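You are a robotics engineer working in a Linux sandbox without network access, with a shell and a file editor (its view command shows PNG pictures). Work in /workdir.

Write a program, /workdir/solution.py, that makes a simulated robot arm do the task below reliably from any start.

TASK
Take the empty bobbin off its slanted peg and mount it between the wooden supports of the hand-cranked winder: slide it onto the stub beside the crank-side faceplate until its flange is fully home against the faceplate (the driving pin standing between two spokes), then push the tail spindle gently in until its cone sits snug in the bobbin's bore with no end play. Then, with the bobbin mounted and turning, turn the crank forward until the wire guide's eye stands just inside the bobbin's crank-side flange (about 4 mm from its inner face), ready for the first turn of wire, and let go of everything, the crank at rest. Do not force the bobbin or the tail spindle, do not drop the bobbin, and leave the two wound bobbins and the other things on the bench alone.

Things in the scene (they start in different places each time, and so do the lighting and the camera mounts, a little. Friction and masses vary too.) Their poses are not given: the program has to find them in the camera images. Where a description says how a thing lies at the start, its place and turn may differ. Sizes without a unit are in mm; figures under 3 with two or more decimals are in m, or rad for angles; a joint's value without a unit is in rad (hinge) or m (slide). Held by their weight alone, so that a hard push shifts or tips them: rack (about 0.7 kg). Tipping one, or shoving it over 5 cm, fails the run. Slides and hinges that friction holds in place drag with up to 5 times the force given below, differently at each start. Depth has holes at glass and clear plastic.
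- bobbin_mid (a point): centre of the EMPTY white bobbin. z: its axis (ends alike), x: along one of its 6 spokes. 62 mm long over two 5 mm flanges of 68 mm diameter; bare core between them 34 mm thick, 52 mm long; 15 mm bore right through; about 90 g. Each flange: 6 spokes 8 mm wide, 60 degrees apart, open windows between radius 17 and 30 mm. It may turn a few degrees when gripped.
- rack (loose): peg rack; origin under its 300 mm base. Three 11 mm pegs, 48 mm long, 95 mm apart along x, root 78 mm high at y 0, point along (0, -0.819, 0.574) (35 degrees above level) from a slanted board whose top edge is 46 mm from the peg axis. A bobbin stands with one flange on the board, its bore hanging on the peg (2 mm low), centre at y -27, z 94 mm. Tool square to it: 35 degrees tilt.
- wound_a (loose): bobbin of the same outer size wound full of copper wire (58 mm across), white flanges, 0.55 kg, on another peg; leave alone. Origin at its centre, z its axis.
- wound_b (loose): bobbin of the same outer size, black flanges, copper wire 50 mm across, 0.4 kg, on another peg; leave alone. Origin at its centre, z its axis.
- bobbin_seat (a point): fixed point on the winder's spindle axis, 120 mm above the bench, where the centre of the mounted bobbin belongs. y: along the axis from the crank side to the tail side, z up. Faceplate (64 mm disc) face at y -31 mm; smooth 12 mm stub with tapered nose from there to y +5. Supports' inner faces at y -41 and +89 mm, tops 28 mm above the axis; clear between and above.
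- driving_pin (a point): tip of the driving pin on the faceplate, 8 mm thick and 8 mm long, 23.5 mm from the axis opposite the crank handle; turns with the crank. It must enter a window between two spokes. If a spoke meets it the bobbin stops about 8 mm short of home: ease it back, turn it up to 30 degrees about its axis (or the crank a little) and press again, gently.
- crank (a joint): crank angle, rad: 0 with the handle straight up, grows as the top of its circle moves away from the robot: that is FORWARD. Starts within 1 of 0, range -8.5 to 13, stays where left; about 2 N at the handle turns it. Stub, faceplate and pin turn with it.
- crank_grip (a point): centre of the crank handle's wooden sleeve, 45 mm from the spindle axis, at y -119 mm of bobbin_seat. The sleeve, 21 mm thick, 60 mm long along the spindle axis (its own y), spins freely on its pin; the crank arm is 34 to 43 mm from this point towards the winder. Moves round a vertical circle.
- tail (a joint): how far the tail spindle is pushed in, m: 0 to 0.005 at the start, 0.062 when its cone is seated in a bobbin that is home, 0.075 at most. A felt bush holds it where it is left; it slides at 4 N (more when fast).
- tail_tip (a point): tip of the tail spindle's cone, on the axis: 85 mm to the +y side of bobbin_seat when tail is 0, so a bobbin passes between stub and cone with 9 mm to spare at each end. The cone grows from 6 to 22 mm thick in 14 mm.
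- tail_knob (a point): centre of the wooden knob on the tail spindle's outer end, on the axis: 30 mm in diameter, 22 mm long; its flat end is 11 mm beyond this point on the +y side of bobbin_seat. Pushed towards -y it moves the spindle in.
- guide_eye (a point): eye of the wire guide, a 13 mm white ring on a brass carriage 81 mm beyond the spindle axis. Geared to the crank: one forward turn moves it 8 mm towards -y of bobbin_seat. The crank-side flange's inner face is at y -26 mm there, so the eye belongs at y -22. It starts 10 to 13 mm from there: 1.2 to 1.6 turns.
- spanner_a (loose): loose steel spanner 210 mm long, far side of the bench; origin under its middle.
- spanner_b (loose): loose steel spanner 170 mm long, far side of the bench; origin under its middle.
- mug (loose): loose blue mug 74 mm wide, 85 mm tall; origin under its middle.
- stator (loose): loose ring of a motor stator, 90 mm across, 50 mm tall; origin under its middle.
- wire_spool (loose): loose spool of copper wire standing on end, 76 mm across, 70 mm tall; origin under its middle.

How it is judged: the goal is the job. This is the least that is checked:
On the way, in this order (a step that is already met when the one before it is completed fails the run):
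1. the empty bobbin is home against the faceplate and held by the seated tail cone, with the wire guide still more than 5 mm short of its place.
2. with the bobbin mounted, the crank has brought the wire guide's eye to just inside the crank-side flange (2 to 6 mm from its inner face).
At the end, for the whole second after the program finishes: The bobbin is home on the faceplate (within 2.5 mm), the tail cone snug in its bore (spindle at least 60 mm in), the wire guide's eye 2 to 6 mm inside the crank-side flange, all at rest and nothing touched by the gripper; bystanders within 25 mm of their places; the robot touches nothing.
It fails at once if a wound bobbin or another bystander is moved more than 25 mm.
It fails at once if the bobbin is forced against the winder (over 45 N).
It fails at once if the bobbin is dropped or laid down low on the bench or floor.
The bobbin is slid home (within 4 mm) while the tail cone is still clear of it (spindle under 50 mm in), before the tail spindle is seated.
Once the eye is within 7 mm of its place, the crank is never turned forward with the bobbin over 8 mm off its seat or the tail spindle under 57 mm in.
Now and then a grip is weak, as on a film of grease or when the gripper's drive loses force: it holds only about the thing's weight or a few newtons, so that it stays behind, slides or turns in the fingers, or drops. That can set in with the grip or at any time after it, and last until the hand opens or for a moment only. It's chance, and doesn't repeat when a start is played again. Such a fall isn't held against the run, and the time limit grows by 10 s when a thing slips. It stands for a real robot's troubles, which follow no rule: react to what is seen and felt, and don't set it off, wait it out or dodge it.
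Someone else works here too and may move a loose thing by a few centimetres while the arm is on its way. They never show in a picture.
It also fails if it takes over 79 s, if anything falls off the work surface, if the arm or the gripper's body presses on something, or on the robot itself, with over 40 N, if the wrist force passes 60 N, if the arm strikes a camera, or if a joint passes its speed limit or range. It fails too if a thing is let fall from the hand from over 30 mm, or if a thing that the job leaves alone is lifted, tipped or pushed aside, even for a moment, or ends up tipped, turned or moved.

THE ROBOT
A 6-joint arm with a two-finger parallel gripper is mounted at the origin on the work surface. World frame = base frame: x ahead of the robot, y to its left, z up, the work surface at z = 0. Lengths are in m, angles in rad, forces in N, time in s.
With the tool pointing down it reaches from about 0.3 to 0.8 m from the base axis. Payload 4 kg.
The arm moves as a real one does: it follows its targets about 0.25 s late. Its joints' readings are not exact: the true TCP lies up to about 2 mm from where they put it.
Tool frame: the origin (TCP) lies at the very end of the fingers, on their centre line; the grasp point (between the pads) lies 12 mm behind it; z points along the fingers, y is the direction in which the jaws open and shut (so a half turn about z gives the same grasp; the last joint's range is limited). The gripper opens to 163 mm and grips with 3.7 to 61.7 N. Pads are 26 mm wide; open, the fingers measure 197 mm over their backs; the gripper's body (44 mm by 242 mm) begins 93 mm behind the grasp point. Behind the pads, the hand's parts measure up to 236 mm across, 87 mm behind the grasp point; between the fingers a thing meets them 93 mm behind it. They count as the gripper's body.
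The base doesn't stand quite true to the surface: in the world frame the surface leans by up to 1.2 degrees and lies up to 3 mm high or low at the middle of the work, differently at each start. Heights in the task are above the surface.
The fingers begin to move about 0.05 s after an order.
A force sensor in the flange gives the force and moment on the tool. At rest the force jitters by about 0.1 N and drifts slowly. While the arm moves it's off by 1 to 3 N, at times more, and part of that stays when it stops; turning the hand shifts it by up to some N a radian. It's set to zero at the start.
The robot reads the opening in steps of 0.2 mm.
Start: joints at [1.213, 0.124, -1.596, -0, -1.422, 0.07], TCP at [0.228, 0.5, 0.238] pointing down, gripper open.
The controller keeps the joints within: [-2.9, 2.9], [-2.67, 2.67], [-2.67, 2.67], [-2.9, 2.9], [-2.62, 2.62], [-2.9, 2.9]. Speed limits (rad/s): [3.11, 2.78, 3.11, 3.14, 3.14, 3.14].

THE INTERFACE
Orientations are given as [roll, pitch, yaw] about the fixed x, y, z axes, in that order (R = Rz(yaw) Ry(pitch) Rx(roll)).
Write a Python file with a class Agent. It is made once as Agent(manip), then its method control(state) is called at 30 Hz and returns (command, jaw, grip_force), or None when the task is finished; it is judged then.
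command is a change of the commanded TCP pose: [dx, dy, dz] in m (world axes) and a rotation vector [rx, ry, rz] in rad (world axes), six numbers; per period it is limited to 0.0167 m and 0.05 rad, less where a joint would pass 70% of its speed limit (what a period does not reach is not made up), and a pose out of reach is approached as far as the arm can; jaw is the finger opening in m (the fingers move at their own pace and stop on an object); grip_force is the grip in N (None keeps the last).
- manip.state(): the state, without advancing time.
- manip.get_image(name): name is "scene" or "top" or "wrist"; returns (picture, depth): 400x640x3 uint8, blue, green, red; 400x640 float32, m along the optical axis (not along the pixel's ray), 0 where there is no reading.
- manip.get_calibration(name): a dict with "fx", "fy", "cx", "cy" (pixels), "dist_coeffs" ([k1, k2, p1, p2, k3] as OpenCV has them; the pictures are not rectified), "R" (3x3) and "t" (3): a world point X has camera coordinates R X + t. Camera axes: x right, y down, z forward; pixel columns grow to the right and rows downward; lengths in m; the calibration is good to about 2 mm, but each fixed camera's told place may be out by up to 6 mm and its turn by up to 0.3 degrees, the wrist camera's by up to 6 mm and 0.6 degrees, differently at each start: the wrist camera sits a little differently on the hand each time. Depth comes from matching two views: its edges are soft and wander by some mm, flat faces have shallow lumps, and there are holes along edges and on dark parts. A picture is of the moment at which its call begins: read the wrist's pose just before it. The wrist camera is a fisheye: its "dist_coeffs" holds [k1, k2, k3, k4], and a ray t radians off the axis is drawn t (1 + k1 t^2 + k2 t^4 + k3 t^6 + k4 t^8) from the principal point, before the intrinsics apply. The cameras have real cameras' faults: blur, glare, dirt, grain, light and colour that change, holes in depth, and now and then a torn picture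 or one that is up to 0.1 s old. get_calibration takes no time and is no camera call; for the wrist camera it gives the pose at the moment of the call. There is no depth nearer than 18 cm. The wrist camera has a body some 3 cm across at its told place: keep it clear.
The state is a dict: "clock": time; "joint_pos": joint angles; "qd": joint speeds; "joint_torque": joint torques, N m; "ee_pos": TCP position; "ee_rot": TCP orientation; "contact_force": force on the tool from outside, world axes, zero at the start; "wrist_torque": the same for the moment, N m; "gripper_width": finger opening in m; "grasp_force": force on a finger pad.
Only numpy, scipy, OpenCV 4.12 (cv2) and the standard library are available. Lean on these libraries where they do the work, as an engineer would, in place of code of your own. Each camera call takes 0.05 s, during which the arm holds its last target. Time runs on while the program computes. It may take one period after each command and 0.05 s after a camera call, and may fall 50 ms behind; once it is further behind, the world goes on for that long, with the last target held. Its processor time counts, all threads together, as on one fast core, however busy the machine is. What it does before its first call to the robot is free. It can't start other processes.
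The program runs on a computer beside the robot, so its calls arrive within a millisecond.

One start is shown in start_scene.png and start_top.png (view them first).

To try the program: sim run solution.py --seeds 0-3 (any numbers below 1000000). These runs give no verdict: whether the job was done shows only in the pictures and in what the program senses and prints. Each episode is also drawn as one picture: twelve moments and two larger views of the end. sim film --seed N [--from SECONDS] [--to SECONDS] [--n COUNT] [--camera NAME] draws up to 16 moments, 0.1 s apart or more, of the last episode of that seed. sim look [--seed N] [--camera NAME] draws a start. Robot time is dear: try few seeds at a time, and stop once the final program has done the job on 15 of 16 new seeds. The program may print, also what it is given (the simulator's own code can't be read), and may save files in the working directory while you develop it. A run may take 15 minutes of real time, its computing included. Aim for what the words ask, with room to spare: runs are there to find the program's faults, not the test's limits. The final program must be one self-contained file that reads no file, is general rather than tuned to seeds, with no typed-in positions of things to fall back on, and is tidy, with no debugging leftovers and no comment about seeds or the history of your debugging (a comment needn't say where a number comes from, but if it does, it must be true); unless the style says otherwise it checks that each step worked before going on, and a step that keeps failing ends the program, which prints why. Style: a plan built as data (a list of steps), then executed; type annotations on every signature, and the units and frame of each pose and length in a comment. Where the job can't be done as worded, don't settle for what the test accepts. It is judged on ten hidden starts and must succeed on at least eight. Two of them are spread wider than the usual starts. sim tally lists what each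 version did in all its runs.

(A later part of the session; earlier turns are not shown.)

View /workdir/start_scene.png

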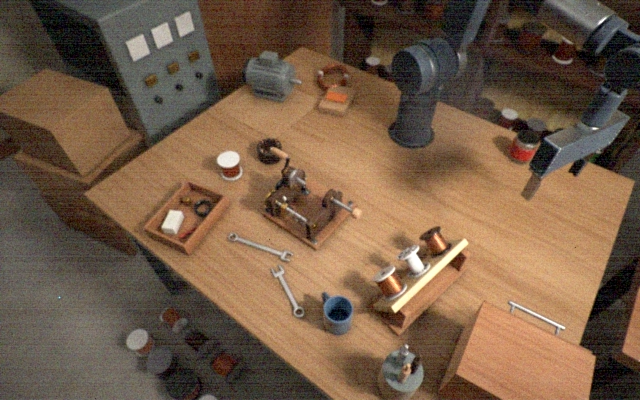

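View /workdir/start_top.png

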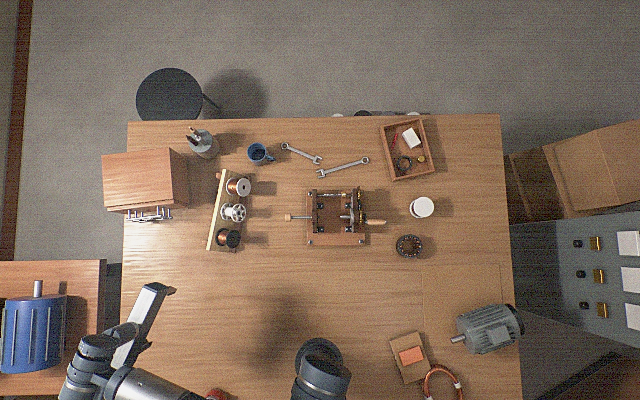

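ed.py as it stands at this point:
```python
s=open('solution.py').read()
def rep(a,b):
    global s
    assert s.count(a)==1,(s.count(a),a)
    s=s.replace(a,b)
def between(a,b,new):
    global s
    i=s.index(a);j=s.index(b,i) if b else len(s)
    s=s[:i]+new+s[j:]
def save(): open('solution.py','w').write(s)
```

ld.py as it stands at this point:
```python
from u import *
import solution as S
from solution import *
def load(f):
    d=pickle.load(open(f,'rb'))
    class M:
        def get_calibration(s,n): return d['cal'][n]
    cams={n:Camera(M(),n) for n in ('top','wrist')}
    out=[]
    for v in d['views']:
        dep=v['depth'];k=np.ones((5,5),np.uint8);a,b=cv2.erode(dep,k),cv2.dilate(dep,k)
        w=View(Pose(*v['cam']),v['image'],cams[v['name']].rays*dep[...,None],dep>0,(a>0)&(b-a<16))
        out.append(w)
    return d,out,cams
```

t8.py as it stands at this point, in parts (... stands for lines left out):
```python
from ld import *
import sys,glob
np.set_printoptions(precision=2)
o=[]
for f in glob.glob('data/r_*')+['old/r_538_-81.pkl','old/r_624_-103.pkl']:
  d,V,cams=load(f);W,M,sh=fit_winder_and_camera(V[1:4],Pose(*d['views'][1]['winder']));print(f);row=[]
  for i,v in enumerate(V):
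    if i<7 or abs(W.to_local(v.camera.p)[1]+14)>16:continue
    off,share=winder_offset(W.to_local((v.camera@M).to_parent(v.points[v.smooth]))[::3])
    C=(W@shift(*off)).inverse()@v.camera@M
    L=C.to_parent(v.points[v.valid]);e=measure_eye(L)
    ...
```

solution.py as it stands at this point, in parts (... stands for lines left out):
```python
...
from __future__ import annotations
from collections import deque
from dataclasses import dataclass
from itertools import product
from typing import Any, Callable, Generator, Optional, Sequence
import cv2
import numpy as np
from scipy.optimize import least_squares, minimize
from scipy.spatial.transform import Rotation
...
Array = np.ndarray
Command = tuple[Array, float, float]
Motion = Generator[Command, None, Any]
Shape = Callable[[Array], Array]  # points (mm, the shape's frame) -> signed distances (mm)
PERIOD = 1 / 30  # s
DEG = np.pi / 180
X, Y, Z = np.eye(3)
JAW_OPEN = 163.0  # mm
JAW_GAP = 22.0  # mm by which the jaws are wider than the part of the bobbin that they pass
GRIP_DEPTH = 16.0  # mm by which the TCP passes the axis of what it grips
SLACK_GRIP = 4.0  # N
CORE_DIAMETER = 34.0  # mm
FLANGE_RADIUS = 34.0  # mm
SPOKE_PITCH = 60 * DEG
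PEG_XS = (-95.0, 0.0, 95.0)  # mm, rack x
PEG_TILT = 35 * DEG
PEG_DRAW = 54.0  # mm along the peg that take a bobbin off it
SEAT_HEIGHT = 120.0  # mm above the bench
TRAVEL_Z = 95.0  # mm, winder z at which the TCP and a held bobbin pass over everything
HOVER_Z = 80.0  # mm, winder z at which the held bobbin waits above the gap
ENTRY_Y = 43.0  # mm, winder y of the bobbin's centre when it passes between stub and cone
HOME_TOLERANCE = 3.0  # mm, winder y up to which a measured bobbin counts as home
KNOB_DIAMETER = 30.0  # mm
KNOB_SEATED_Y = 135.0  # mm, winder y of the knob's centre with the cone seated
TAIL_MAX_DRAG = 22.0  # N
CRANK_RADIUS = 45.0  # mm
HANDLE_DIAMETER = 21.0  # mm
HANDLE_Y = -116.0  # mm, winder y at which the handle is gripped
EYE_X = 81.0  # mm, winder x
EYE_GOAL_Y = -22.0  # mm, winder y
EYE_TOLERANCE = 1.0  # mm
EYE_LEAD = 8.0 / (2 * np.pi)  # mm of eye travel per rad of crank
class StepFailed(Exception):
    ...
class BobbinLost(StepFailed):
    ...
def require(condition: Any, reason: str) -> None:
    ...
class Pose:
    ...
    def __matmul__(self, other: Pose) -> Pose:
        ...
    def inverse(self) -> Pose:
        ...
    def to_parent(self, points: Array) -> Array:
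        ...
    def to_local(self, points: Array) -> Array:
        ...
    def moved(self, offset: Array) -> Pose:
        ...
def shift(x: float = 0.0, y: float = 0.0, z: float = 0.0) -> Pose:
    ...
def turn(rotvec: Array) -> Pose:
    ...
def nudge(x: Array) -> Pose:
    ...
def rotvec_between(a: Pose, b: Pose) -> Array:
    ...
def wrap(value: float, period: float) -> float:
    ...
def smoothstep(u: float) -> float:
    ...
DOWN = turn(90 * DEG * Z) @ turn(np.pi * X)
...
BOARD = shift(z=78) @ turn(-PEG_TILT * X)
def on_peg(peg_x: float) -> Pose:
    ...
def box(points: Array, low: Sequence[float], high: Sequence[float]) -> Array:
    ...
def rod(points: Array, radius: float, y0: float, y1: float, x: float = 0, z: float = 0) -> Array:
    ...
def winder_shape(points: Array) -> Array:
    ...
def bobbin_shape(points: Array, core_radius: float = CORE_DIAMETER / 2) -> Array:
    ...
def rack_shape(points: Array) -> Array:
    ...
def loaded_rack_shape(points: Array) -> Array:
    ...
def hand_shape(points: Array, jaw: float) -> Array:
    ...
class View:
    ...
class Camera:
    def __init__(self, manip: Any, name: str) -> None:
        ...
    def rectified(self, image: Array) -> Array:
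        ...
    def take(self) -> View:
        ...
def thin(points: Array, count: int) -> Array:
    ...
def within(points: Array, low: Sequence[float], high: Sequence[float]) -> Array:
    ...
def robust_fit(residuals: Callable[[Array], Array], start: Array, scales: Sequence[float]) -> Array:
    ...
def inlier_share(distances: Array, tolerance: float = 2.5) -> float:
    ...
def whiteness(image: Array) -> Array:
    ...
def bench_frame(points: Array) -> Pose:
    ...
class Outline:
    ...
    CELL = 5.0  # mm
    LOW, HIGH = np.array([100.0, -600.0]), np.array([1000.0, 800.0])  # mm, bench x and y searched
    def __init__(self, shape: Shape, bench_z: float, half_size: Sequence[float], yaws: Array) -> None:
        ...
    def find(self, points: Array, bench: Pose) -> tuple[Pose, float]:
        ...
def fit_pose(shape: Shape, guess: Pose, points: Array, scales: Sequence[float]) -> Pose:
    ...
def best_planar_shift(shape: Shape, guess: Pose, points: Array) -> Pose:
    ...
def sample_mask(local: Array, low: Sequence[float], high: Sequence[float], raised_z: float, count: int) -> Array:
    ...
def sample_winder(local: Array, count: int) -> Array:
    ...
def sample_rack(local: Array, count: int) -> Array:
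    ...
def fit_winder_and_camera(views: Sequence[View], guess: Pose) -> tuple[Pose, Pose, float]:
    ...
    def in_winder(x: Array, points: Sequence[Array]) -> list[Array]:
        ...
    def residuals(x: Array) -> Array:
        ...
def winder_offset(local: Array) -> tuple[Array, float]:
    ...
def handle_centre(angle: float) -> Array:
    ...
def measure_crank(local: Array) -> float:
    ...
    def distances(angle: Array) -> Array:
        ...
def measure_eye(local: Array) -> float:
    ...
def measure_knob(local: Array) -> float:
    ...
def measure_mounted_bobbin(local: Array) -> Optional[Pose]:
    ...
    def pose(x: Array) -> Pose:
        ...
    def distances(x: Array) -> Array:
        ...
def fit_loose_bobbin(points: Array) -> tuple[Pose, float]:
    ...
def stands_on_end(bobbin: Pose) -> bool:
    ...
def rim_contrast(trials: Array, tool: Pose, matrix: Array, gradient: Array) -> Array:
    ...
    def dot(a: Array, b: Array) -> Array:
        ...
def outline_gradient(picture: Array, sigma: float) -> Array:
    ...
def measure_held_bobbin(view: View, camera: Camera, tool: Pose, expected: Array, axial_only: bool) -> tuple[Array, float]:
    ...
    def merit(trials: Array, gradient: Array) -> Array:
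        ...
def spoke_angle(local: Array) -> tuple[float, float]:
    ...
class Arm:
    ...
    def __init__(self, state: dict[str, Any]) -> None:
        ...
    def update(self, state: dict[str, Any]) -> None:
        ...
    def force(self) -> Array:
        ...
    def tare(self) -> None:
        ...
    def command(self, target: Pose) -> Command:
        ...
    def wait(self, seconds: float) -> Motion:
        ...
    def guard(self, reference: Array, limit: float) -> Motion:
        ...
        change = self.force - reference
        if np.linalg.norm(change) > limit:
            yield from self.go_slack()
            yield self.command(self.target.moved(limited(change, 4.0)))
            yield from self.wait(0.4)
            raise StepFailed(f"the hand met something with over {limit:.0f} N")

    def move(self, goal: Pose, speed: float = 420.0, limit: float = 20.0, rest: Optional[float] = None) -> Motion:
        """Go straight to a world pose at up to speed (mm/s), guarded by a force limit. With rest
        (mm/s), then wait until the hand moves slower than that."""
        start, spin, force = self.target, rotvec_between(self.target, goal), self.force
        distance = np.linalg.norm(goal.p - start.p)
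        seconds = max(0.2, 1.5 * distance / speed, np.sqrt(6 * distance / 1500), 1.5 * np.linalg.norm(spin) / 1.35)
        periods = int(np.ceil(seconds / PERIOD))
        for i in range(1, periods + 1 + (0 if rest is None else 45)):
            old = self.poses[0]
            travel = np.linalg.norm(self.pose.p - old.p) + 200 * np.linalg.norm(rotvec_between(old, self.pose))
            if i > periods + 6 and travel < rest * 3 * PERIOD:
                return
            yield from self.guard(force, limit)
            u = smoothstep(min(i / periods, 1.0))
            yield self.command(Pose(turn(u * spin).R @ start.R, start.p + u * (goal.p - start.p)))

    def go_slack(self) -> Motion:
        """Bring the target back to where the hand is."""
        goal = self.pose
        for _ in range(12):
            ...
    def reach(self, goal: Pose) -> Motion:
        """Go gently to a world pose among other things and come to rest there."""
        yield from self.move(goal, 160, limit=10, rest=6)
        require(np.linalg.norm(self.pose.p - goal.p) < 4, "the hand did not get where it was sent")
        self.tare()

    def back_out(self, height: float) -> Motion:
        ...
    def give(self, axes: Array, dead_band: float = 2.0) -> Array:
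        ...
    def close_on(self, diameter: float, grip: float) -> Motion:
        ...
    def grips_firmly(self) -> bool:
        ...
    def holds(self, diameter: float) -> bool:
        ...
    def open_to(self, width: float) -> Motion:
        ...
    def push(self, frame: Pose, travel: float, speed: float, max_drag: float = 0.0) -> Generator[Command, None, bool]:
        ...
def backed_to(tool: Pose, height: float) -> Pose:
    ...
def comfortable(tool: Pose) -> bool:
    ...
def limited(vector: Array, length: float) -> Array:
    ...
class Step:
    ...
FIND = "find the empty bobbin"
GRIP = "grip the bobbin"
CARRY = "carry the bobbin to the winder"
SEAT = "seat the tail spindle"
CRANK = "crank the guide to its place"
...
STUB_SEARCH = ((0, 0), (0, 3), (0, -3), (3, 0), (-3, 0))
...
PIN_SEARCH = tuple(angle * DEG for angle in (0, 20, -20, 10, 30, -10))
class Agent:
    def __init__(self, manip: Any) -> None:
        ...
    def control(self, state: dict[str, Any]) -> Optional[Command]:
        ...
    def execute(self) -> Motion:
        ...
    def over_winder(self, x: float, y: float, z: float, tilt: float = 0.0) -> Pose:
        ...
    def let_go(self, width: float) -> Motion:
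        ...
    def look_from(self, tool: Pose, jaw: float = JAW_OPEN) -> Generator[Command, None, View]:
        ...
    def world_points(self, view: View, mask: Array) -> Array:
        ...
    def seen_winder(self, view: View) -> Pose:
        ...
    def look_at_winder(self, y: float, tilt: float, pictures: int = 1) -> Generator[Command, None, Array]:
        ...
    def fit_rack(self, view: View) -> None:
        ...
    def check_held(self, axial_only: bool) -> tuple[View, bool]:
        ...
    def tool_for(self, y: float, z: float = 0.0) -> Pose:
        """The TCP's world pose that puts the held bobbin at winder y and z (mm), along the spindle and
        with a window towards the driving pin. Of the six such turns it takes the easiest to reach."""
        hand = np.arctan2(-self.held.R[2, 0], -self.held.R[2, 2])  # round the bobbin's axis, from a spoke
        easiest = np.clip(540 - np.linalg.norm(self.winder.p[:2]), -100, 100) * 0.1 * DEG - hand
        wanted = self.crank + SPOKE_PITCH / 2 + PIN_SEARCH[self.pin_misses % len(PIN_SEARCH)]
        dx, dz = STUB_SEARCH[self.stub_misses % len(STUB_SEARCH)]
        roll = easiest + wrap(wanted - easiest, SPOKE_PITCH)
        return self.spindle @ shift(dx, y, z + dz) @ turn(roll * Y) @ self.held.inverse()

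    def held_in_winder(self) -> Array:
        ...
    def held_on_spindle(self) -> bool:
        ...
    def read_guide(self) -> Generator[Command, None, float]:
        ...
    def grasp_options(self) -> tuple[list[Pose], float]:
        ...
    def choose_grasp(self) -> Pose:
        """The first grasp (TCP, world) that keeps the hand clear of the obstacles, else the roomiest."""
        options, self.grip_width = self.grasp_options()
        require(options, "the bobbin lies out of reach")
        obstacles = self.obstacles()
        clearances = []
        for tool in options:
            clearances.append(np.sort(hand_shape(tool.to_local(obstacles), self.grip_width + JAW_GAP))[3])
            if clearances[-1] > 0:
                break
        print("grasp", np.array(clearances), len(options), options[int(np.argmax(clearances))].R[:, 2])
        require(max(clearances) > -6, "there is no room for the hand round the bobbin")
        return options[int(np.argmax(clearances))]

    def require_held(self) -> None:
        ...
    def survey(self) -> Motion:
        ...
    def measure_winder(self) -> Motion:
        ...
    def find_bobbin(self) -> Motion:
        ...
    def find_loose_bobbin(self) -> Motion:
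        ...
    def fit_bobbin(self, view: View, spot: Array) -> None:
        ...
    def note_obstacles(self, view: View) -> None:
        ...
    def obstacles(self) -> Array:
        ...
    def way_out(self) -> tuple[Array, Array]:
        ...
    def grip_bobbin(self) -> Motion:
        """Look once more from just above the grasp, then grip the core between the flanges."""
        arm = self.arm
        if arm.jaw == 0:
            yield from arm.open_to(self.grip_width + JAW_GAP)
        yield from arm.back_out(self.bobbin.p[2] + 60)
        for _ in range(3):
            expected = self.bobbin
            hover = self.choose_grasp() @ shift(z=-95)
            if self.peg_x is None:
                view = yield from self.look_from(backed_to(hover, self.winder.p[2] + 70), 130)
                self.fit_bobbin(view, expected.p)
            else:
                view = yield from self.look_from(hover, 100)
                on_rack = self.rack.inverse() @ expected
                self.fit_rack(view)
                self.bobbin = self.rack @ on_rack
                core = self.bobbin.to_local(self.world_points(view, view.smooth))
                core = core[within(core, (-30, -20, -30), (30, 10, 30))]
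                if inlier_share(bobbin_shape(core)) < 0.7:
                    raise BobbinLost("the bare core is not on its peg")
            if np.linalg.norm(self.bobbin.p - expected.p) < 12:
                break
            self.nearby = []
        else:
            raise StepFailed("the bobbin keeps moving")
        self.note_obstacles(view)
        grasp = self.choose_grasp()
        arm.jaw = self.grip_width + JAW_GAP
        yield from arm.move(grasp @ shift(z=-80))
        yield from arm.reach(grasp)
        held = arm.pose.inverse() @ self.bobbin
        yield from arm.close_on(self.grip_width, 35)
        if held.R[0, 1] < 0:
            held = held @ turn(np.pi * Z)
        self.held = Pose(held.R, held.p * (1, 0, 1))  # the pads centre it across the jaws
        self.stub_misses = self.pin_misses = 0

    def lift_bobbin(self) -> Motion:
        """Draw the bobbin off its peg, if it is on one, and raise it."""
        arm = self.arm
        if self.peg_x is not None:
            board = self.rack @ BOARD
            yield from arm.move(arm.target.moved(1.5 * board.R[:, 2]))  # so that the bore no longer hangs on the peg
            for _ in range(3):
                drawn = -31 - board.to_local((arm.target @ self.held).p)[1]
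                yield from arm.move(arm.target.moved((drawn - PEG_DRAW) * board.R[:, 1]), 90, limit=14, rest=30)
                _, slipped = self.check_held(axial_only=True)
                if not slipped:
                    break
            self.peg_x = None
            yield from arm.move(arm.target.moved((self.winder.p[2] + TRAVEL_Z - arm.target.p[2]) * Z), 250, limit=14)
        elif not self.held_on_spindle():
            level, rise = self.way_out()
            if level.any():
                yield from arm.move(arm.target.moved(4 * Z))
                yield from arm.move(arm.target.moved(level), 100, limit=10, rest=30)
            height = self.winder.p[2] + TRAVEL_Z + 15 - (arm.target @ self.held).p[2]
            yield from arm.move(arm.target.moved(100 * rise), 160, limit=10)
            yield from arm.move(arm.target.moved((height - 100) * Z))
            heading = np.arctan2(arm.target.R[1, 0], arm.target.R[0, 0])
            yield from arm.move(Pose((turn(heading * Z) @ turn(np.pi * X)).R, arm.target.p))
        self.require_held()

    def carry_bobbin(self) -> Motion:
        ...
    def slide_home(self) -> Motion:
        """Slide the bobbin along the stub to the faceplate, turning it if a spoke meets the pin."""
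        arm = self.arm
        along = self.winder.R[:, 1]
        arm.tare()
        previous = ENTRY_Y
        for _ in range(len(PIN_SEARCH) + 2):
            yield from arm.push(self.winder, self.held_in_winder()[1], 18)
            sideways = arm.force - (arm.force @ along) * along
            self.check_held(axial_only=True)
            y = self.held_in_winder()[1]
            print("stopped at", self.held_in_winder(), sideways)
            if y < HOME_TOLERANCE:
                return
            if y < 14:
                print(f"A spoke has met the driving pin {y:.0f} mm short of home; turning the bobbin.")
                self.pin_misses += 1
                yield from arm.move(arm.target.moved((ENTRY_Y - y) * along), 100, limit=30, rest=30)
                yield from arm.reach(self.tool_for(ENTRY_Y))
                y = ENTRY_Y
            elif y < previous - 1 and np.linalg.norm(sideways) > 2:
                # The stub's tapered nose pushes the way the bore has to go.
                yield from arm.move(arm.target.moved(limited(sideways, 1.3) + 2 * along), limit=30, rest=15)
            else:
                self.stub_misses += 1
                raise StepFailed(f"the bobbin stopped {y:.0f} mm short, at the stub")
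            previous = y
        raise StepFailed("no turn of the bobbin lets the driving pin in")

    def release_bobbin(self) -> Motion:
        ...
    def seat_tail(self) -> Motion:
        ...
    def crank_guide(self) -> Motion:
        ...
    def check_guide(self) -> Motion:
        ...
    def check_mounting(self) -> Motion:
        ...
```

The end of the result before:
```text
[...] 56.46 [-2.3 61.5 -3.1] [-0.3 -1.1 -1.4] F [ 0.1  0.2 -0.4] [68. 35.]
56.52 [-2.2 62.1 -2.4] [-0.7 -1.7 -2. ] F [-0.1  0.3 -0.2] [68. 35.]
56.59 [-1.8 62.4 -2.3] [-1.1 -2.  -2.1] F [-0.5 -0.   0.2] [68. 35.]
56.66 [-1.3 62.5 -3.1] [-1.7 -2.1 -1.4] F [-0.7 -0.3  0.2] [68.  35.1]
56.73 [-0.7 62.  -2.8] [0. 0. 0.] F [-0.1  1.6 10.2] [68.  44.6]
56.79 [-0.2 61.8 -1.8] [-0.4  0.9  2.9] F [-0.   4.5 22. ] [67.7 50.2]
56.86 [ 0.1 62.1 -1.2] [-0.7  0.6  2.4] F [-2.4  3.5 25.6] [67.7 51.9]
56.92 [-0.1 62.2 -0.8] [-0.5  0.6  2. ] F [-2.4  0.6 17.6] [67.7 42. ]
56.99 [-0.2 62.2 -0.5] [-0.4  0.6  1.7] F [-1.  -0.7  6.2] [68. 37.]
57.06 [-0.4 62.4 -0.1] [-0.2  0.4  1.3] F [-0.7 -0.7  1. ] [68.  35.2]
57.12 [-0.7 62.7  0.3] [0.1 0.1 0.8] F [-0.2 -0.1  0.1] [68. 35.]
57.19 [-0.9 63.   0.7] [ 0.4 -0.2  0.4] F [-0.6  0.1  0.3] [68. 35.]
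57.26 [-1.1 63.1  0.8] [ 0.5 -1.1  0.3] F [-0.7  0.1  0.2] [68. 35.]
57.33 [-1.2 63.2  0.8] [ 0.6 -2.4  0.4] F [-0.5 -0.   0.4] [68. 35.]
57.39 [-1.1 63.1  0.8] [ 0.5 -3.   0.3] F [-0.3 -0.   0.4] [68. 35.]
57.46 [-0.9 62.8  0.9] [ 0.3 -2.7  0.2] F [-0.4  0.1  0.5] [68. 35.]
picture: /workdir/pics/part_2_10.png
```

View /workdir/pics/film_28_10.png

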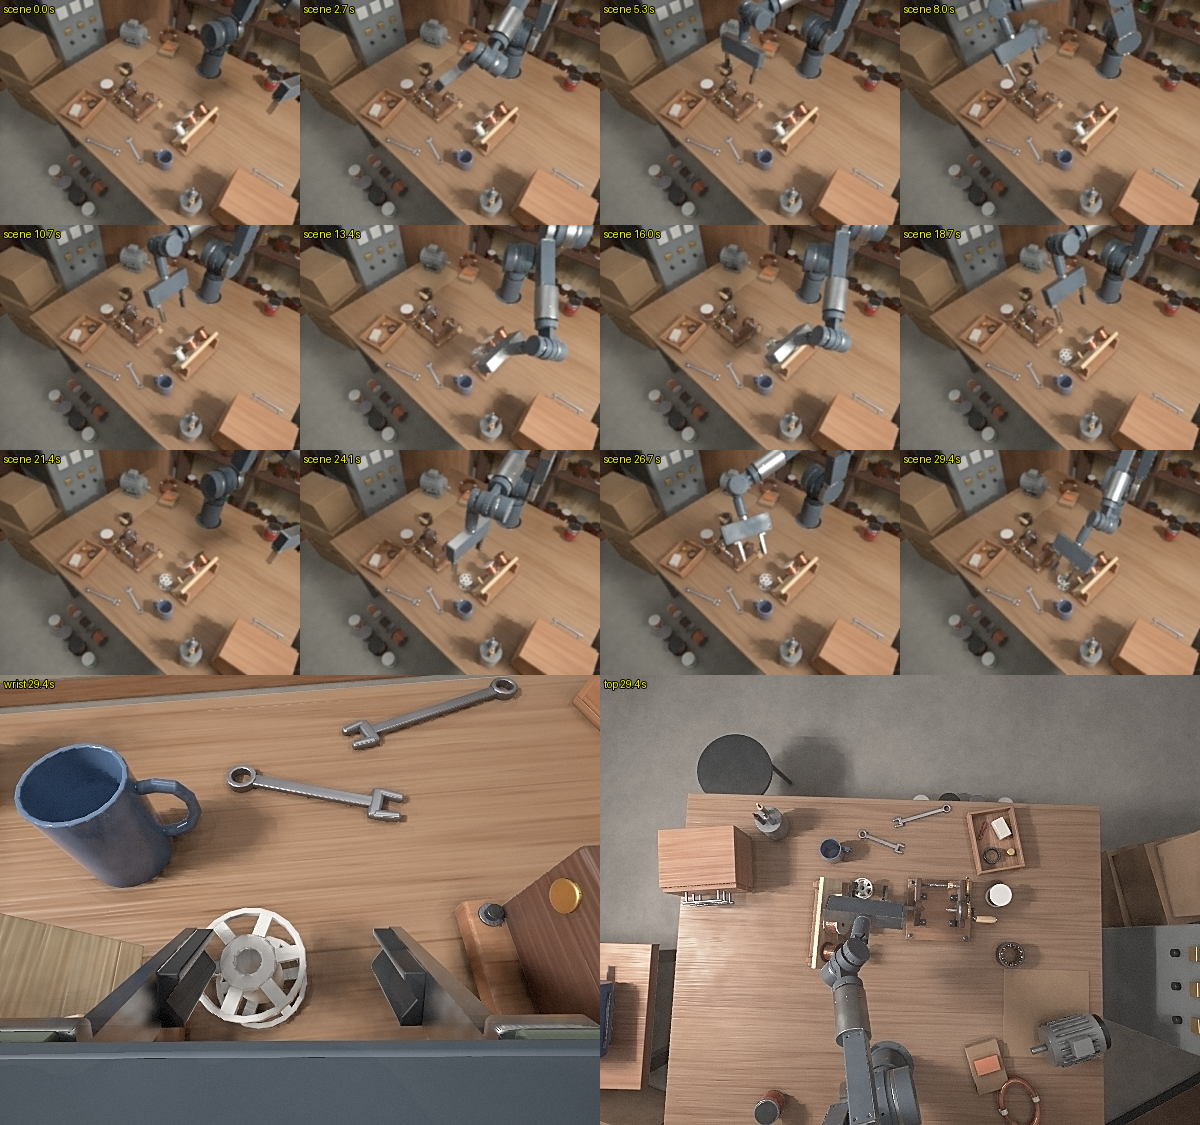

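```bash
cd /workdir; cat > edit.py <<'E'
from ed import *
import re, ed
rep('''    def move(self, goal: Pose, speed: float = 420.0, limit: float = 20.0, rest: Optional[float] = None) -> Motion:
        """Go straight to a world pose at up to speed (mm/s), guarded by a force limit. With rest
        (mm/s), then wait until the hand moves slower than that."""
''','''    def move(self, goal: Pose, speed: float = 420.0, limit: float = 20.0, rest: Optional[float] = None) -> Motion:
        """Go straight to a world pose at up to speed (mm/s), guarded by a force limit. With rest
        (mm/s), also wait until the hand moves slower than that, and make sure that it has arrived."""
        for _ in range(3):
            yield from self.glide(goal, speed, limit, rest)
            if rest is None or separation(self.pose, goal) < 7 + 0.4 * rest:
                return
            # The controller drops what a joint's speed does not allow, so start again from where the hand is.
            yield from self.wait(0.3)
            self.target = self.pose
        raise StepFailed("the hand did not get where it was sent")

    def glide(self, goal: Pose, speed: float, limit: float, rest: Optional[float]) -> Motion:
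        """One smooth run of the target to a world pose; see move."""
''')
between("            old = self.poses[0]\n","                return\n            yield from self.guard","            if i > periods + 6 and separation(self.poses[0], self.pose) < rest * 3 * PERIOD:\n")
rep("def wrap(",'''def separation(a: Pose, b: Pose) -> float:
    """How far apart two poses are (mm), a turn counting as it would at a lever of 200 mm."""
    return float(np.linalg.norm(b.p - a.p) + 200 * np.linalg.norm(rotvec_between(a, b)))


def wrap(''')
between("        yield from self.move(goal, 160, limit=10, rest=6)","        self.tare()\n\n    def back_out","        yield from self.move(goal, 130, limit=10, rest=6)\n")
rep('''        yield from arm.move(grasp @ shift(z=-80))
''','''        if separation(grasp @ shift(z=-95), hover) > 40:
            yield from arm.move(backed_to(grasp, arm.target.p[2]), rest=20)
        yield from arm.move(grasp @ shift(z=-75))
''')
rep("max(clearances) > -6","max(clearances) > -4")
rep('''        roll = easiest + wrap(wanted - easiest, SPOKE_PITCH)
''','''        roll = easiest + wrap(wanted - easiest, SPOKE_PITCH)
        if self.grip_width > CORE_DIAMETER:  # fingers on the rim straddle the tail support
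            roll = np.clip(wrap(wanted + hand, SPOKE_PITCH), -14 * DEG, 14 * DEG) - hand
''')
rep("            if y < HOME_TOLERANCE:\n                return","            if y < (5.0 if felt else HOME_TOLERANCE):  # a spoke on the pin stops it 8 mm short\n                return")
rep("            yield from arm.push(self.winder, self.held_in_winder()[1], 18)","            felt = yield from arm.push(self.winder, self.held_in_winder()[1], 18)")
rep("Pose((turn(heading * Z) @ turn(np.pi * X)).R, arm.target.p))","Pose((turn(heading * Z) @ turn(np.pi * X)).R, arm.target.p), rest=60)")
save()
E
python3 edit.py; cat > t12.py <<'E'
from ld import *
import glob,io,contextlib
np.set_printoptions(precision=1);rng=np.random.default_rng(0)
for f in sorted(glob.glob('old/r_*')):
  d,V,cams=load(f)
  if len(V)<7 or f in('old/r_624_-103.pkl','old/r_516_-152.pkl','old/r_445_-59.pkl','old/r_538_-81.pkl'): continue
  a=Agent.__new__(Agent);a.mount=Pose(*d['views'][6]['mount']);a.winder=Pose(*d['winder']);K=Pose(*d['views'][6]['rack']);r=[]
  for i in (4,5):
    for k in range(4):
      t=rng.uniform(0,6.3);a.rack=K@shift(50*np.cos(t),50*np.sin(t))@turn(rng.uniform(-.2,.2)*Z)
      try:
        with contextlib.redirect_stdout(io.StringIO()): a.fit_rack(V[i])
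        r.append(np.linalg.norm(a.rack.p-K.p))
      except StepFailed: r.append(-1)
  print(f,np.array(r),K.p-d['views'][1]['rack'][1])
E
OMP_NUM_THREADS=1 python3 t12.py; sed -n '/^class Arm/,$p' solution.py
```

```text
old/r_443_-59.pkl [2.6 2.3 2.6 2.7 0.2 0.1 0.1 0.2] [-3.6 -8.1  4.5]
old/r_462_-129.pkl [2.1 2.2 2.2 2.2 0.1 0.1 0.2 0.2] [  5.7 -17.7   7.5]
old/r_463_-131.pkl [2.8 2.5 2.5 2.3 0.1 0.3 0.1 0.2] [ 3.8 -6.4  0.9]
old/r_502_-161.pkl [1.5 1.6 1.6 1.6 0.1 0.1 0.2 0.4] [ -3.  -13.1  -0.1]
old/r_519_-57.pkl [2.  1.9 1.9 1.9 0.1 0.2 0.3 0.2] [ -1.8 -13.1   9.2]
old/r_520_-158.pkl [2.7 2.5 2.5 2.4 0.4 0.2 0.2 0.4] [ 2.5 -3.  -0.6]
old/r_526_48.pkl [1.8 1.8 1.6 1.9 0.2 0.3 0.2 0.1] [ -5.1 -16.7   4.5]
old/r_549_-188.pkl [1.7 1.7 1.5 1.5 0.4 0.1 0.3 0.1] [-2.9 -7.6 -0.4]
old/r_562_-162.pkl [2.9 2.6 2.2 2.4 0.1 0.1 0.2 0.1] [  1.8 -10.9   5.2]
old/r_572_-74.pkl [1.1 1.  0.9 1.1 0.3 0.3 0.3 0.1] [  3.2 -10.6   1. ]
old/r_583_7.pkl [2.  2.1 2.  2.1 0.  0.1 0.  0.1] [ -9.  -11.9  -0.6]
class Arm:
    """Motions of the arm as generators that yield one command per period."""

    def __init__(self, state: dict[str, Any]) -> None:
        self.forces: deque[Array] = deque(maxlen=3)  # world
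        self.poses: deque[Pose] = deque(maxlen=4)  # TCP, world
        self.update(state)
        self.target = self.pose  # commanded TCP, world
        self.jaw = JAW_OPEN  # mm, commanded
        self.grip = 30.0
        self.force_zero = np.zeros(3)

    def update(self, state: dict[str, Any]) -> None:
        self.clock = state["clock"]
        self.pose = Pose(Rotation.from_euler("xyz", state["ee_rot"]).as_matrix(), 1000 * np.array(state["ee_pos"]))
        self.width = 1000 * state["gripper_width"]  # mm
        self.pad_force = state["grasp_force"]
        self.forces.append(np.array(state["contact_force"]))
        self.poses.append(self.pose)

    @property
    def force(self) -> Array:
        """The force on the tool since the last tare (world axes)."""
        return np.mean(self.forces, axis=0) - self.force_zero

    def tare(self) -> None:
        self.force_zero = np.mean(self.forces, axis=0)

    def command(self, target: Pose) -> Command:
        change = np.concatenate([(target.p - self.target.p) / 1000, rotvec_between(self.target, target)])
        self.target = target
        return change, self.jaw / 1000, self.grip

    def wait(self, seconds: float) -> Motion:
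        for _ in range(round(seconds / PERIOD)):
            yield self.command(self.target)

    def guard(self, reference: Array, limit: float) -> Motion:
        """Stop, give way and fail if the force has changed from reference by more than limit."""
        change = self.force - reference
        if np.linalg.norm(change) > limit:
            yield from self.go_slack()
            yield self.command(self.target.moved(limited(change, 4.0)))
            yield from self.wait(0.4)
            raise StepFailed(f"the hand met something with over {limit:.0f} N")

    def move(self, goal: Pose, speed: float = 420.0, limit: float = 20.0, rest: Optional[float] = None) -> Motion:
        """Go straight to a world pose at up to speed (mm/s), guarded by a force limit. With rest
        (mm/s), also wait until the hand moves slower than that, and make sure that it has arrived."""
        for _ in range(3):
            yield from self.glide(goal, speed, limit, rest)
            if rest is None or separation(self.pose, goal) < 7 + 0.4 * rest:
                return
            # The controller drops what a joint's speed does not allow, so start again from where the hand is.
            yield from self.wait(0.3)
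            self.target = self.pose
        raise StepFailed("the hand did not get where it was sent")

    def glide(self, goal: Pose, speed: float, limit: float, rest: Optional[float]) -> Motion:
        """One smooth run of the target to a world pose; see move."""
        start, spin, force = self.target, rotvec_between(self.target, goal), self.force
        distance = np.linalg.norm(goal.p - start.p)
        seconds = max(0.2, 1.5 * distance / speed, np.sqrt(6 * distance / 1500), 1.5 * np.linalg.norm(spin) / 1.35)
        periods = int(np.ceil(seconds / PERIOD))
        for i in range(1, periods + 1 + (0 if rest is None else 45)):
            if i > periods + 6 and separation(self.poses[0], self.pose) < rest * 3 * PERIOD:
                return
            yield from self.guard(force, limit)
            u = smoothstep(min(i / periods, 1.0))
            yield self.command(Pose(turn(u * spin).R @ start.R, start.p + u * (goal.p - start.p)))

    def go_slack(self) -> Motion:
        """Bring the target back to where the hand is."""
        goal = self.pose
        for _ in range(12):
            offset, spin = goal.p - self.target.p, rotvec_between(self.target, goal)
            if np.linalg.norm(offset) < 0.01 and np.linalg.norm(spin) < 0.02:
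                return
            spin = limited(spin, 0.04) * (np.linalg.norm(spin) >= 0.02)
            yield self.command(Pose(turn(spin).R @ self.target.R, self.target.p + limited(offset, 12.0)))

    def reach(self, goal: Pose) -> Motion:
        """Go gently to a world pose among other things and come to rest there."""
        yield from self.move(goal, 130, limit=10, rest=6)
        self.tare()

    def back_out(self, height: float) -> Motion:
        """Withdraw along the fingers until the TCP is at a world height (mm)."""
        if self.target.p[2] < height - 5:
            yield from self.move(backed_to(self.target, height), 300, limit=30)

    def give(self, axes: Array, dead_band: float = 2.0) -> Array:
        """One period's world shift (mm) that yields to the force along the given world axes (rows)."""
        force = axes @ self.force
        return limited(0.5 * PERIOD * (force - np.clip(force, -dead_band, dead_band)) @ axes, 0.3)

    def close_on(self, diameter: float, grip: float) -> Motion:
        """Close the jaws on a thing of the given size (mm), letting the hand centre itself on it."""
        self.jaw, self.grip = 0.0, 8.0
        widths: deque[float] = deque(maxlen=4)
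        for i in range(60):
            widths.append(self.width)
            if i > 5 and np.ptp(widths) < 0.3:
                break
            yield self.command(self.target.moved(self.give(self.pose.R.T[1:2])))
        self.grip = grip
        yield from self.go_slack()
        yield from self.wait(0.2)
        require(self.holds(diameter), f"the jaws closed to {self.width:.0f} mm, not {diameter:.0f} mm")
        require(self.grips_firmly(), f"the pads press with only {self.pad_force:.0f} N")

    def grips_firmly(self) -> bool:
        return self.pad_force > 0.6 * self.grip

    def holds(self, diameter: float) -> bool:
        return self.jaw == 0 and abs(self.width - diameter) < 4

    def open_to(self, width: float) -> Motion:
        """Set the jaws to width (mm) and wait until they are at least about that wide."""
        self.jaw, self.grip = width, 20.0
        for _ in range(45):
            if self.width > width - 3:
                return
            yield self.command(self.target)

    def push(self, frame: Pose, travel: float, speed: float, max_drag: float = 0.0) -> Generator[Command, None, bool]:
        """Push along -y of a world frame at speed (mm/s), yielding sideways, towards a stop expected
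        after travel (mm). Return whether a stop was felt above the drag, which is at most max_drag."""
        axis, start = -frame.R[:, 1], self.pose.p
        drags: list[float] = []
        felt = False
        for _ in range(round(10 / PERIOD)):
            gone, resistance = (self.pose.p - start) @ axis, -self.force @ axis
            drag = min(np.median(drags[-20:]), max_drag) if len(drags) > 8 else max_drag
            felt = resistance > drag + 6
            if felt or gone > travel + 4:
                break
            if gone > 2 and (self.pose.p - self.poses[0].p) @ axis > 0.3:
                drags.append(resistance)
            pace = speed if gone < travel - 0.3 * speed - 9 else 8.0
            yield self.command(self.target.moved(pace * PERIOD * axis + self.give(frame.R.T[::2])))
        print("push", gone, travel, resistance, drag, felt)
        yield from self.go_slack()
        yield from self.wait(0.2)
        return felt


def backed_to(tool: Pose, height: float) -> Pose:
    """A world TCP pose drawn back along its fingers until it is at least at a world height (mm)."""
    return tool @ shift(z=min(0.0, (height - tool.p[2]) / tool.R[2, 2]))


def comfortable(tool: Pose) -> bool:
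    """Whether the arm takes a world TCP pose well within its joints' ranges."""
    wrist = tool.to_parent(-335 * Z)
    heading = wrap(np.arctan2(tool.R[1, 0], tool.R[0, 0]) - np.arctan2(wrist[1], wrist[0]), 2 * np.pi)
    return bool(tool.R[2, 2] < -0.55 and 310 < np.linalg.norm(wrist - 285 * Z) < 815
                and np.hypot(*wrist[:2]) > 230 and -65 * DEG < heading < 135 * DEG)


def limited(vector: Array, length: float) -> Array:
    return vector * min(1.0, length / max(np.linalg.norm(vector), 1e-9))


# ---------------------------------------------------------------------------- the job

@dataclass(frozen=True)
class Step:
    name: str
    run: Callable[[], Motion]
    retry_from: Optional[str] = None  # the step to go back to after a failure; None: this one
    attempts: int = 4


FIND = "find the empty bobbin"
GRIP = "grip the bobbin"
CARRY = "carry the bobbin to the winder"
SEAT = "seat the tail spindle"
CRANK = "crank the guide to its place"

# Offsets (mm, winder x and z) at which the bore is offered to the stub, one per try.
STUB_SEARCH = ((0, 0), (0, 3), (0, -3), (3, 0), (-3, 0))
# Turns of the bobbin away from the expected window, one per meeting with the driving pin.
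PIN_SEARCH = tuple(angle * DEG for angle in (0, 20, -20, 10, 30, -10))


class Agent:
    def __init__(self, manip: Any) -> None:
        self.winder_outline = Outline(winder_shape, -SEAT_HEIGHT, (115, 135), np.arange(-44, 45, 4) * DEG)
        self.rack_outline = Outline(loaded_rack_shape, 0.0, (165, 80), np.arange(-80, 81, 4) * DEG)
        self.top, self.wrist = Camera(manip, "top"), Camera(manip, "wrist")
        self.arm = Arm(manip.state())
        self.start = self.arm.pose  # TCP, world
        self.first_view: Optional[View] = None  # from the top camera
        self.surroundings = np.empty((0, 3))  # mm, world: what stands on the bench besides the rack
        self.nearby: list[Array] = []  # mm, world: what the wrist camera has seen round the bobbin
        self.mount = shift()  # the wrist camera within its told frame
        self.bench = self.winder = self.rack = self.bobbin = shift()  # world, once measured
        self.spindle = shift()  # world: the winder as seen with the hand turned for mounting
        self.peg_x: Optional[float] = None  # mm, rack x of the bobbin's peg; None: not on a peg
        self.held = shift()  # the bobbin in the tool frame
        self.grip_width = CORE_DIAMETER  # mm, the bobbin's diameter where it is gripped
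        self.crank = 0.0  # rad, within one turn
        self.knob_y = 0.0  # mm, winder y
        self.stub_misses = self.pin_misses = 0
        self.plan = [
            Step("survey the bench", self.survey),
            Step("measure the winder", self.measure_winder, "survey the bench"),
            Step(FIND, self.find_bobbin),
            Step(GRIP, self.grip_bobbin),
            Step("lift the bobbin out", self.lift_bobbin),
            Step(CARRY, self.carry_bobbin),
            Step("slide the bobbin home", self.slide_home, CARRY, attempts=len(STUB_SEARCH)),
            Step("let go of the bobbin", self.release_bobbin, GRIP),
            Step(SEAT, self.seat_tail),
            Step(CRANK, self.crank_guide),
            Step("check the guide", self.check_guide, CRANK),
            Step("check the mounting", self.check_mounting, SEAT),
        ]
        self.commands = self.execute()

    def control(self, state: dict[str, Any]) -> Optional[Command]:
        self.arm.update(state)
        return next(self.commands, None)

    def execute(self) -> Motion:
        names = [step.name for step in self.plan]
        failures = dict.fromkeys(names, 0)
        index = 0
        while index < len(self.plan):
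            step = self.plan[index]
            try:
                yield from step.run()
                print(f"{self.arm.clock:5.1f} s  done: {step.name}")
                index += 1
            except StepFailed as failure:
                print(f"{self.arm.clock:5.1f} s  failed to {step.name}: {failure}")
                failures[step.name] += 1
                if failures[step.name] >= step.attempts:
                    print(f"Giving up: could not {step.name}: {failure}")
                    return
                index = names.index(FIND if isinstance(failure, BobbinLost) else step.retry_from or step.name)

    # -- shared moves and measurements

    def over_winder(self, x: float, y: float, z: float, tilt: float = 0.0) -> Pose:
        """The world pose of a TCP at a point of the winder frame (mm), pointing down and by tilt to the tail."""
        return self.winder @ shift(x, y, z) @ turn(tilt * X) @ DOWN

    def let_go(self, width: float) -> Motion:
        """Open the jaws to width (mm), if they are shut, and rise clear of the winder and the rack."""
        if self.arm.jaw == 0:
            self.arm.grip = SLACK_GRIP  # lets any strain ease off before the jaws part
            yield from self.arm.wait(0.2)
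            yield from self.arm.open_to(width)
        yield from self.arm.back_out(self.winder.p[2] + 75)

    def look_from(self, tool: Pose, jaw: float = JAW_OPEN) -> Generator[Command, None, View]:
        """Take a wrist picture with the TCP at a world pose and the jaws at a width (mm)."""
        self.arm.jaw = jaw
        yield from self.arm.move(tool, rest=5)
        return self.wrist.take()

    def world_points(self, view: View, mask: Array) -> Array:
        return (view.camera @ self.mount).to_parent(view.points[mask])

    def seen_winder(self, view: View) -> Pose:
        """The winder's world pose as one wrist view has it. What is left of the camera's and the
        arm's errors then cancels for as long as the hand is turned as it was for that view."""
        offset, share = winder_offset(self.winder.to_local(self.world_points(view, view.smooth)[::3]))
        print("offset", offset, share)
        require(share > 0.7 and np.linalg.norm(offset) < 8, "the picture does not match the winder")
        return self.winder @ shift(*offset)

    def look_at_winder(self, y: float, tilt: float, pictures: int = 1) -> Generator[Command, None, Array]:
        """The points (mm, winder frame) seen with the TCP above the spindle at winder y (mm)."""
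        views = [(yield from self.look_from(self.over_winder(15, y, 105, tilt)))]
        for _ in range(pictures - 1):
            yield from self.arm.wait(PERIOD)
            views.append(self.wrist.take())
        return self.seen_winder(views[-1]).to_local(np.vstack([self.world_points(v, v.valid) for v in views]))

    def fit_rack(self, view: View) -> None:
        """Update the rack's pose from a wrist view; it may have been moved since the last one."""
< truncated lines 296-437 >
...rength > 0.4:
            self.bobbin = self.rack @ on_peg(self.peg_x) @ turn(angle * Y)
        else:
            self.peg_x = None
            self.note_obstacles(view)
            yield from self.find_loose_bobbin()

    def find_loose_bobbin(self) -> Motion:
        """Look from the top for something white that was not there at first, then look closely."""
        yield from self.arm.move(self.start, rest=100)
        view = self.top.take()
        points = view.camera.to_parent(view.points)
        gain = cv2.GaussianBlur(whiteness(view.image), (0, 0), 1.5) - cv2.dilate(
            cv2.GaussianBlur(whiteness(self.first_view.image), (0, 0), 1.5), np.ones((3, 3), np.uint8))
        raised = view.valid & within(self.bench.to_local(points), (100, -700, 15), (1000, 700, 170))
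        for x in PEG_XS:
            raised &= np.linalg.norm(points - (self.rack @ on_peg(x) @ shift(y=-25)).p, axis=2) > 38
        blob = cv2.GaussianBlur(((gain - np.median(gain) > 0.45) & raised).astype(np.float32), (0, 0), 6)
        _, density, _, (col, row) = cv2.minMaxLoc(blob)
        print("blob", density, col, row)
        require(density > 0.1, "the bobbin is neither on the rack nor anywhere in sight")
        window = np.s_[max(row - 8, 0):row + 9, max(col - 8, 0):col + 9]
        spot = np.median(points[window][raised[window]], axis=0)
        station = spot[:2] * np.clip(np.hypot(*spot[:2]), 340, 740) / np.hypot(*spot[:2])
        above = Pose(DOWN.R, np.append(station, self.winder.p[2] + TRAVEL_Z)) @ shift(x=-20)
        view = yield from self.look_from(above)
        self.fit_bobbin(view, spot)
        self.note_obstacles(view)

    def fit_bobbin(self, view: View, spot: Array) -> None:
        """Measure a bobbin that is off its peg, near a world point (mm)."""
        white = whiteness(view.image)
        points = self.world_points(view, view.smooth & (white > np.median(white) + 0.45))
        points = points[np.linalg.norm(points - spot, axis=1) < 70]
        points = points[winder_shape(self.winder.to_local(points)) > 8]
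        if len(points) < 150:
            raise BobbinLost("the bobbin is not where it seemed to be")
        bobbin, share = fit_loose_bobbin(points)
        if share < 0.7:
            raise BobbinLost("what lies there does not look like the bobbin")
        if stands_on_end(bobbin):
            # A flat face leaves the fit free to slide, so the axis is taken from the face's extent.
            bobbin = bobbin @ turn((bobbin.R[2, 1] > 0) * np.pi * Z)
            seen = self.world_points(view, view.valid)
            local = bobbin.to_local(seen)
            face = local[(np.abs(local[:, 1] + 31) < 2.5) & (np.hypot(local[:, 0], local[:, 2]) < 48)]
            bobbin = bobbin @ shift(*np.percentile(face, (1, 99), axis=0).mean(axis=0) * (1, 0, 1))
            bobbin = bobbin @ turn(spoke_angle(bobbin.to_local(seen))[0] * Y)
        self.bobbin = bobbin
        print("loose", self.bobbin.p, self.bobbin.R[:, 1], share)

    def note_obstacles(self, view: View) -> None:
        """Add what a wrist view shows above the bench to the things that the hand has to keep clear of."""
        points = self.world_points(view, view.smooth)
        self.nearby.append(thin(points[self.winder.to_local(points)[:, 2] > 8 - SEAT_HEIGHT], 6000))

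    def obstacles(self) -> Array:
        """World points (mm) of everything round the bobbin but the bobbin itself."""
        distant = self.surroundings[np.linalg.norm(self.surroundings - self.bobbin.p, axis=1) > 150]
        points = np.vstack([distant, *self.nearby])
        points = points[np.linalg.norm(points - self.bobbin.p, axis=1) < 400]
        return points[bobbin_shape(self.bobbin.to_local(points)) > 8]

    def way_out(self) -> tuple[Array, Array]:
        """How a bobbin just gripped gets clear of what is round it: the shortest level shift (mm, world)
        after which it can rise, and the world shift per mm of rise: upright or back along the fingers."""
        tool, points = self.arm.target, self.obstacles()
        points = thin(points[(np.linalg.norm(points - self.bobbin.p, axis=1) < 220)
                             & (points[:, 2] > self.bobbin.p[2] - 22)], 2000)
        in_hand, in_bobbin = tool.to_local(points), self.bobbin.to_local(points)
        levels = [np.zeros(3)] + [length * turn(heading * DEG * Z).R[:, 0]
                                  for length, heading in product((20, 40, 65), range(0, 360, 45))]
        ways = list(product(levels, (Z, tool.R[:, 2] / tool.R[2, 2])))
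        clearances = []
        for level, rise in ways:
            path = np.vstack([np.linspace(level / 3, level, 3), level + np.arange(15, 110, 15)[:, None] * rise])
            distances = [np.minimum(hand_shape(in_hand - step @ tool.R, self.grip_width),
                                    bobbin_shape(in_bobbin - step @ self.bobbin.R) - 7) for step in path]
            clearances.append(np.min(distances, initial=np.inf))
            if clearances[-1] > 0:
                break
        print("way out", max(clearances), ways[int(np.argmax(clearances))])
        return ways[int(np.argmax(clearances))]

    def grip_bobbin(self) -> Motion:
        """Look once more from just above the grasp, then grip the core between the flanges."""
        arm = self.arm
        if arm.jaw == 0:
            yield from arm.open_to(self.grip_width + JAW_GAP)
        yield from arm.back_out(self.bobbin.p[2] + 60)
        for _ in range(3):
            expected = self.bobbin
            hover = self.choose_grasp() @ shift(z=-95)
            if self.peg_x is None:
                view = yield from self.look_from(backed_to(hover, self.winder.p[2] + 70), 130)
                self.fit_bobbin(view, expected.p)
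            else:
                view = yield from self.look_from(hover, 100)
                on_rack = self.rack.inverse() @ expected
                self.fit_rack(view)
                self.bobbin = self.rack @ on_rack
                core = self.bobbin.to_local(self.world_points(view, view.smooth))
                core = core[within(core, (-30, -20, -30), (30, 10, 30))]
                if inlier_share(bobbin_shape(core)) < 0.7:
                    raise BobbinLost("the bare core is not on its peg")
            if np.linalg.norm(self.bobbin.p - expected.p) < 12:
                break
            self.nearby = []
        else:
            raise StepFailed("the bobbin keeps moving")
        self.note_obstacles(view)
        grasp = self.choose_grasp()
        arm.jaw = self.grip_width + JAW_GAP
        if separation(grasp @ shift(z=-95), hover) > 40:
            yield from arm.move(backed_to(grasp, arm.target.p[2]), rest=20)
        yield from arm.move(grasp @ shift(z=-75))
        yield from arm.reach(grasp)
        held = arm.pose.inverse() @ self.bobbin
        yield from arm.close_on(self.grip_width, 35)
        if held.R[0, 1] < 0:
            held = held @ turn(np.pi * Z)
        self.held = Pose(held.R, held.p * (1, 0, 1))  # the pads centre it across the jaws
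        self.stub_misses = self.pin_misses = 0

    def lift_bobbin(self) -> Motion:
        """Draw the bobbin off its peg, if it is on one, and raise it."""
        arm = self.arm
        if self.peg_x is not None:
            board = self.rack @ BOARD
            yield from arm.move(arm.target.moved(1.5 * board.R[:, 2]))  # so that the bore no longer hangs on the peg
            for _ in range(3):
                drawn = -31 - board.to_local((arm.target @ self.held).p)[1]
                yield from arm.move(arm.target.moved((drawn - PEG_DRAW) * board.R[:, 1]), 90, limit=14, rest=30)
                _, slipped = self.check_held(axial_only=True)
                if not slipped:
                    break
            self.peg_x = None
            yield from arm.move(arm.target.moved((self.winder.p[2] + TRAVEL_Z - arm.target.p[2]) * Z), 250, limit=14)
        elif not self.held_on_spindle():
            level, rise = self.way_out()
            if level.any():
                yield from arm.move(arm.target.moved(4 * Z))
                yield from arm.move(arm.target.moved(level), 100, limit=10, rest=30)
            height = self.winder.p[2] + TRAVEL_Z + 15 - (arm.target @ self.held).p[2]
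            yield from arm.move(arm.target.moved(100 * rise), 160, limit=10)
            yield from arm.move(arm.target.moved((height - 100) * Z))
            heading = np.arctan2(arm.target.R[1, 0], arm.target.R[0, 0])
            yield from arm.move(Pose((turn(heading * Z) @ turn(np.pi * X)).R, arm.target.p), rest=60)
        self.require_held()

    def carry_bobbin(self) -> Motion:
        """Bring the bobbin above the gap between stub and cone, check both, and lower it into the gap."""
        arm = self.arm
        _, y, z = self.held_in_winder()
        if self.held_on_spindle():
            yield from arm.move(arm.target.moved((ENTRY_Y - y) * self.winder.R[:, 1]), 60, limit=30, rest=20)
        if z < HOVER_Z - 20:
            yield from arm.move(arm.target.moved((HOVER_Z - z) * self.winder.R[:, 2]), 200)
        for _ in range(3):
            yield from arm.move(self.tool_for(ENTRY_Y, HOVER_Z), rest=6)
            view, slipped = self.check_held(axial_only=False)
            if not slipped:
                break
        across = self.winder.to_local(self.seen_winder(view).p) * (1, 0, 1)  # this view says little about y
        self.spindle = self.winder @ shift(*across)
        yield from arm.reach(self.tool_for(ENTRY_Y))
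        self.require_held()

    def slide_home(self) -> Motion:
        """Slide the bobbin along the stub to the faceplate, turning it if a spoke meets the pin."""
        arm = self.arm
        along = self.winder.R[:, 1]
        arm.tare()
        previous = ENTRY_Y
        for _ in range(len(PIN_SEARCH) + 2):
            felt = yield from arm.push(self.winder, self.held_in_winder()[1], 18)
            sideways = arm.force - (arm.force @ along) * along
            self.check_held(axial_only=True)
            y = self.held_in_winder()[1]
            print("stopped at", self.held_in_winder(), sideways)
            if y < (5.0 if felt else HOME_TOLERANCE):  # a spoke on the pin stops it 8 mm short
                return
            if y < 14:
                print(f"A spoke has met the driving pin {y:.0f} mm short of home; turning the bobbin.")
                self.pin_misses += 1
                yield from arm.move(arm.target.moved((ENTRY_Y - y) * along), 100, limit=30, rest=30)
                yield from arm.reach(self.tool_for(ENTRY_Y))
                y = ENTRY_Y
            elif y < previous - 1 and np.linalg.norm(sideways) > 2:
                # The stub's tapered nose pushes the way the bore has to go.
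                yield from arm.move(arm.target.moved(limited(sideways, 1.3) + 2 * along), limit=30, rest=15)
            else:
                self.stub_misses += 1
                raise StepFailed(f"the bobbin stopped {y:.0f} mm short, at the stub")
            previous = y
        raise StepFailed("no turn of the bobbin lets the driving pin in")

    def release_bobbin(self) -> Motion:
        """Leave the bobbin on the stub and check that it is home."""
        yield from self.let_go(2 * FLANGE_RADIUS + JAW_GAP)
        local = yield from self.look_at_winder(25, 20 * DEG)
        bobbin = measure_mounted_bobbin(local)
        print("bobbin", bobbin and bobbin.p)
        if bobbin is None:
            raise BobbinLost("the bobbin is not on the stub")
        self.bobbin, self.nearby = self.winder @ bobbin, []
        require(bobbin.p[1] < HOME_TOLERANCE, f"the bobbin is {bobbin.p[1]:.0f} mm short of home")
        self.knob_y = measure_knob(local)
        print("knob", self.knob_y)

    def seat_tail(self) -> Motion:
        """Grip the knob and push until the cone is felt to seat in the bore."""
        arm = self.arm
        if self.knob_y < KNOB_SEATED_Y + 0.5:
            return
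        yield from self.let_go(KNOB_DIAMETER + 16)
        arm.jaw = KNOB_DIAMETER + 16
        yield from arm.move(self.over_winder(0, self.knob_y, 55), rest=40)
        yield from arm.reach(self.over_winder(0, self.knob_y, -12))
        yield from arm.close_on(KNOB_DIAMETER, 40)
        felt = yield from arm.push(self.winder, self.knob_y - KNOB_SEATED_Y, 28, TAIL_MAX_DRAG)
        yield from self.let_go(KNOB_DIAMETER + 16)
        self.knob_y = measure_knob((yield from self.look_at_winder(30, 15 * DEG)))
        print("knob", self.knob_y)
        short = self.knob_y - KNOB_SEATED_Y
        require(short < (1.5 if felt else 0.5), f"the spindle is {short:.1f} mm short")

    def crank_guide(self) -> Motion:
        """Turn the crank by as much as the eye's place asks for."""
        arm = self.arm
        eye_y = yield from self.read_guide()
        start = self.crank
        if abs(eye_y - EYE_GOAL_Y) < EYE_TOLERANCE:
            return
        grasp = self.over_winder(*(handle_centre(start) - GRIP_DEPTH * Z))
        arm.jaw = HANDLE_DIAMETER + 24
        yield from arm.move(self.over_winder(*handle_centre(start)[:2], 75), rest=40)
        yield from arm.reach(grasp)
        yield from arm.close_on(HANDLE_DIAMETER, 25)
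        sweep = 1.04 * (eye_y - EYE_GOAL_Y) / EYE_LEAD  # the eye is seen to travel a little less than geared
        angle, done, rate = start, 0.0, 0.0
        while done < abs(sweep):
            if not (arm.holds(HANDLE_DIAMETER) and arm.grips_firmly()) or np.linalg.norm(arm.force) > 38:
                yield from arm.go_slack()
                raise StepFailed("the handle has slipped in the fingers")
            rate = min(1.4, rate + 2 * PERIOD, 2 * np.sqrt(abs(sweep) - done) + 0.05)  # rad/s
            done += rate * PERIOD
            before, angle = angle, start + np.copysign(done, sweep)
            hand = self.winder.to_local(arm.pose.p) * (1, 0, 1) + GRIP_DEPTH * Z
            constrained = np.array([hand / np.linalg.norm(hand), Y]) @ self.winder.R.T
            step = self.winder.R @ (handle_centre(angle) - handle_centre(before))
            yield arm.command(arm.target.moved(step + 0.4 * arm.give(constrained, 4.0)))
        yield from arm.wait(0.45)

    def check_guide(self) -> Motion:
        """Let go of the crank and check the eye's place."""
        eye_y = yield from self.read_guide()
        print(f"The eye is {eye_y - EYE_GOAL_Y + 4:.1f} mm inside the flange.")
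        require(abs(eye_y - EYE_GOAL_Y) < EYE_TOLERANCE, "the eye is not in its place")

    def check_mounting(self) -> Motion:
        """Stand clear and check that the bobbin is still home and the tail spindle still seated."""
        local = yield from self.look_at_winder(20, 15 * DEG)
        bobbin, self.knob_y = measure_mounted_bobbin(local), measure_knob(local)
        print("final", bobbin and bobbin.p, self.knob_y)
        require(bobbin is not None and bobbin.p[1] < HOME_TOLERANCE, "the bobbin is not home")
        require(self.knob_y < KNOB_SEATED_Y + 1.5, "the tail spindle is not seated")
```

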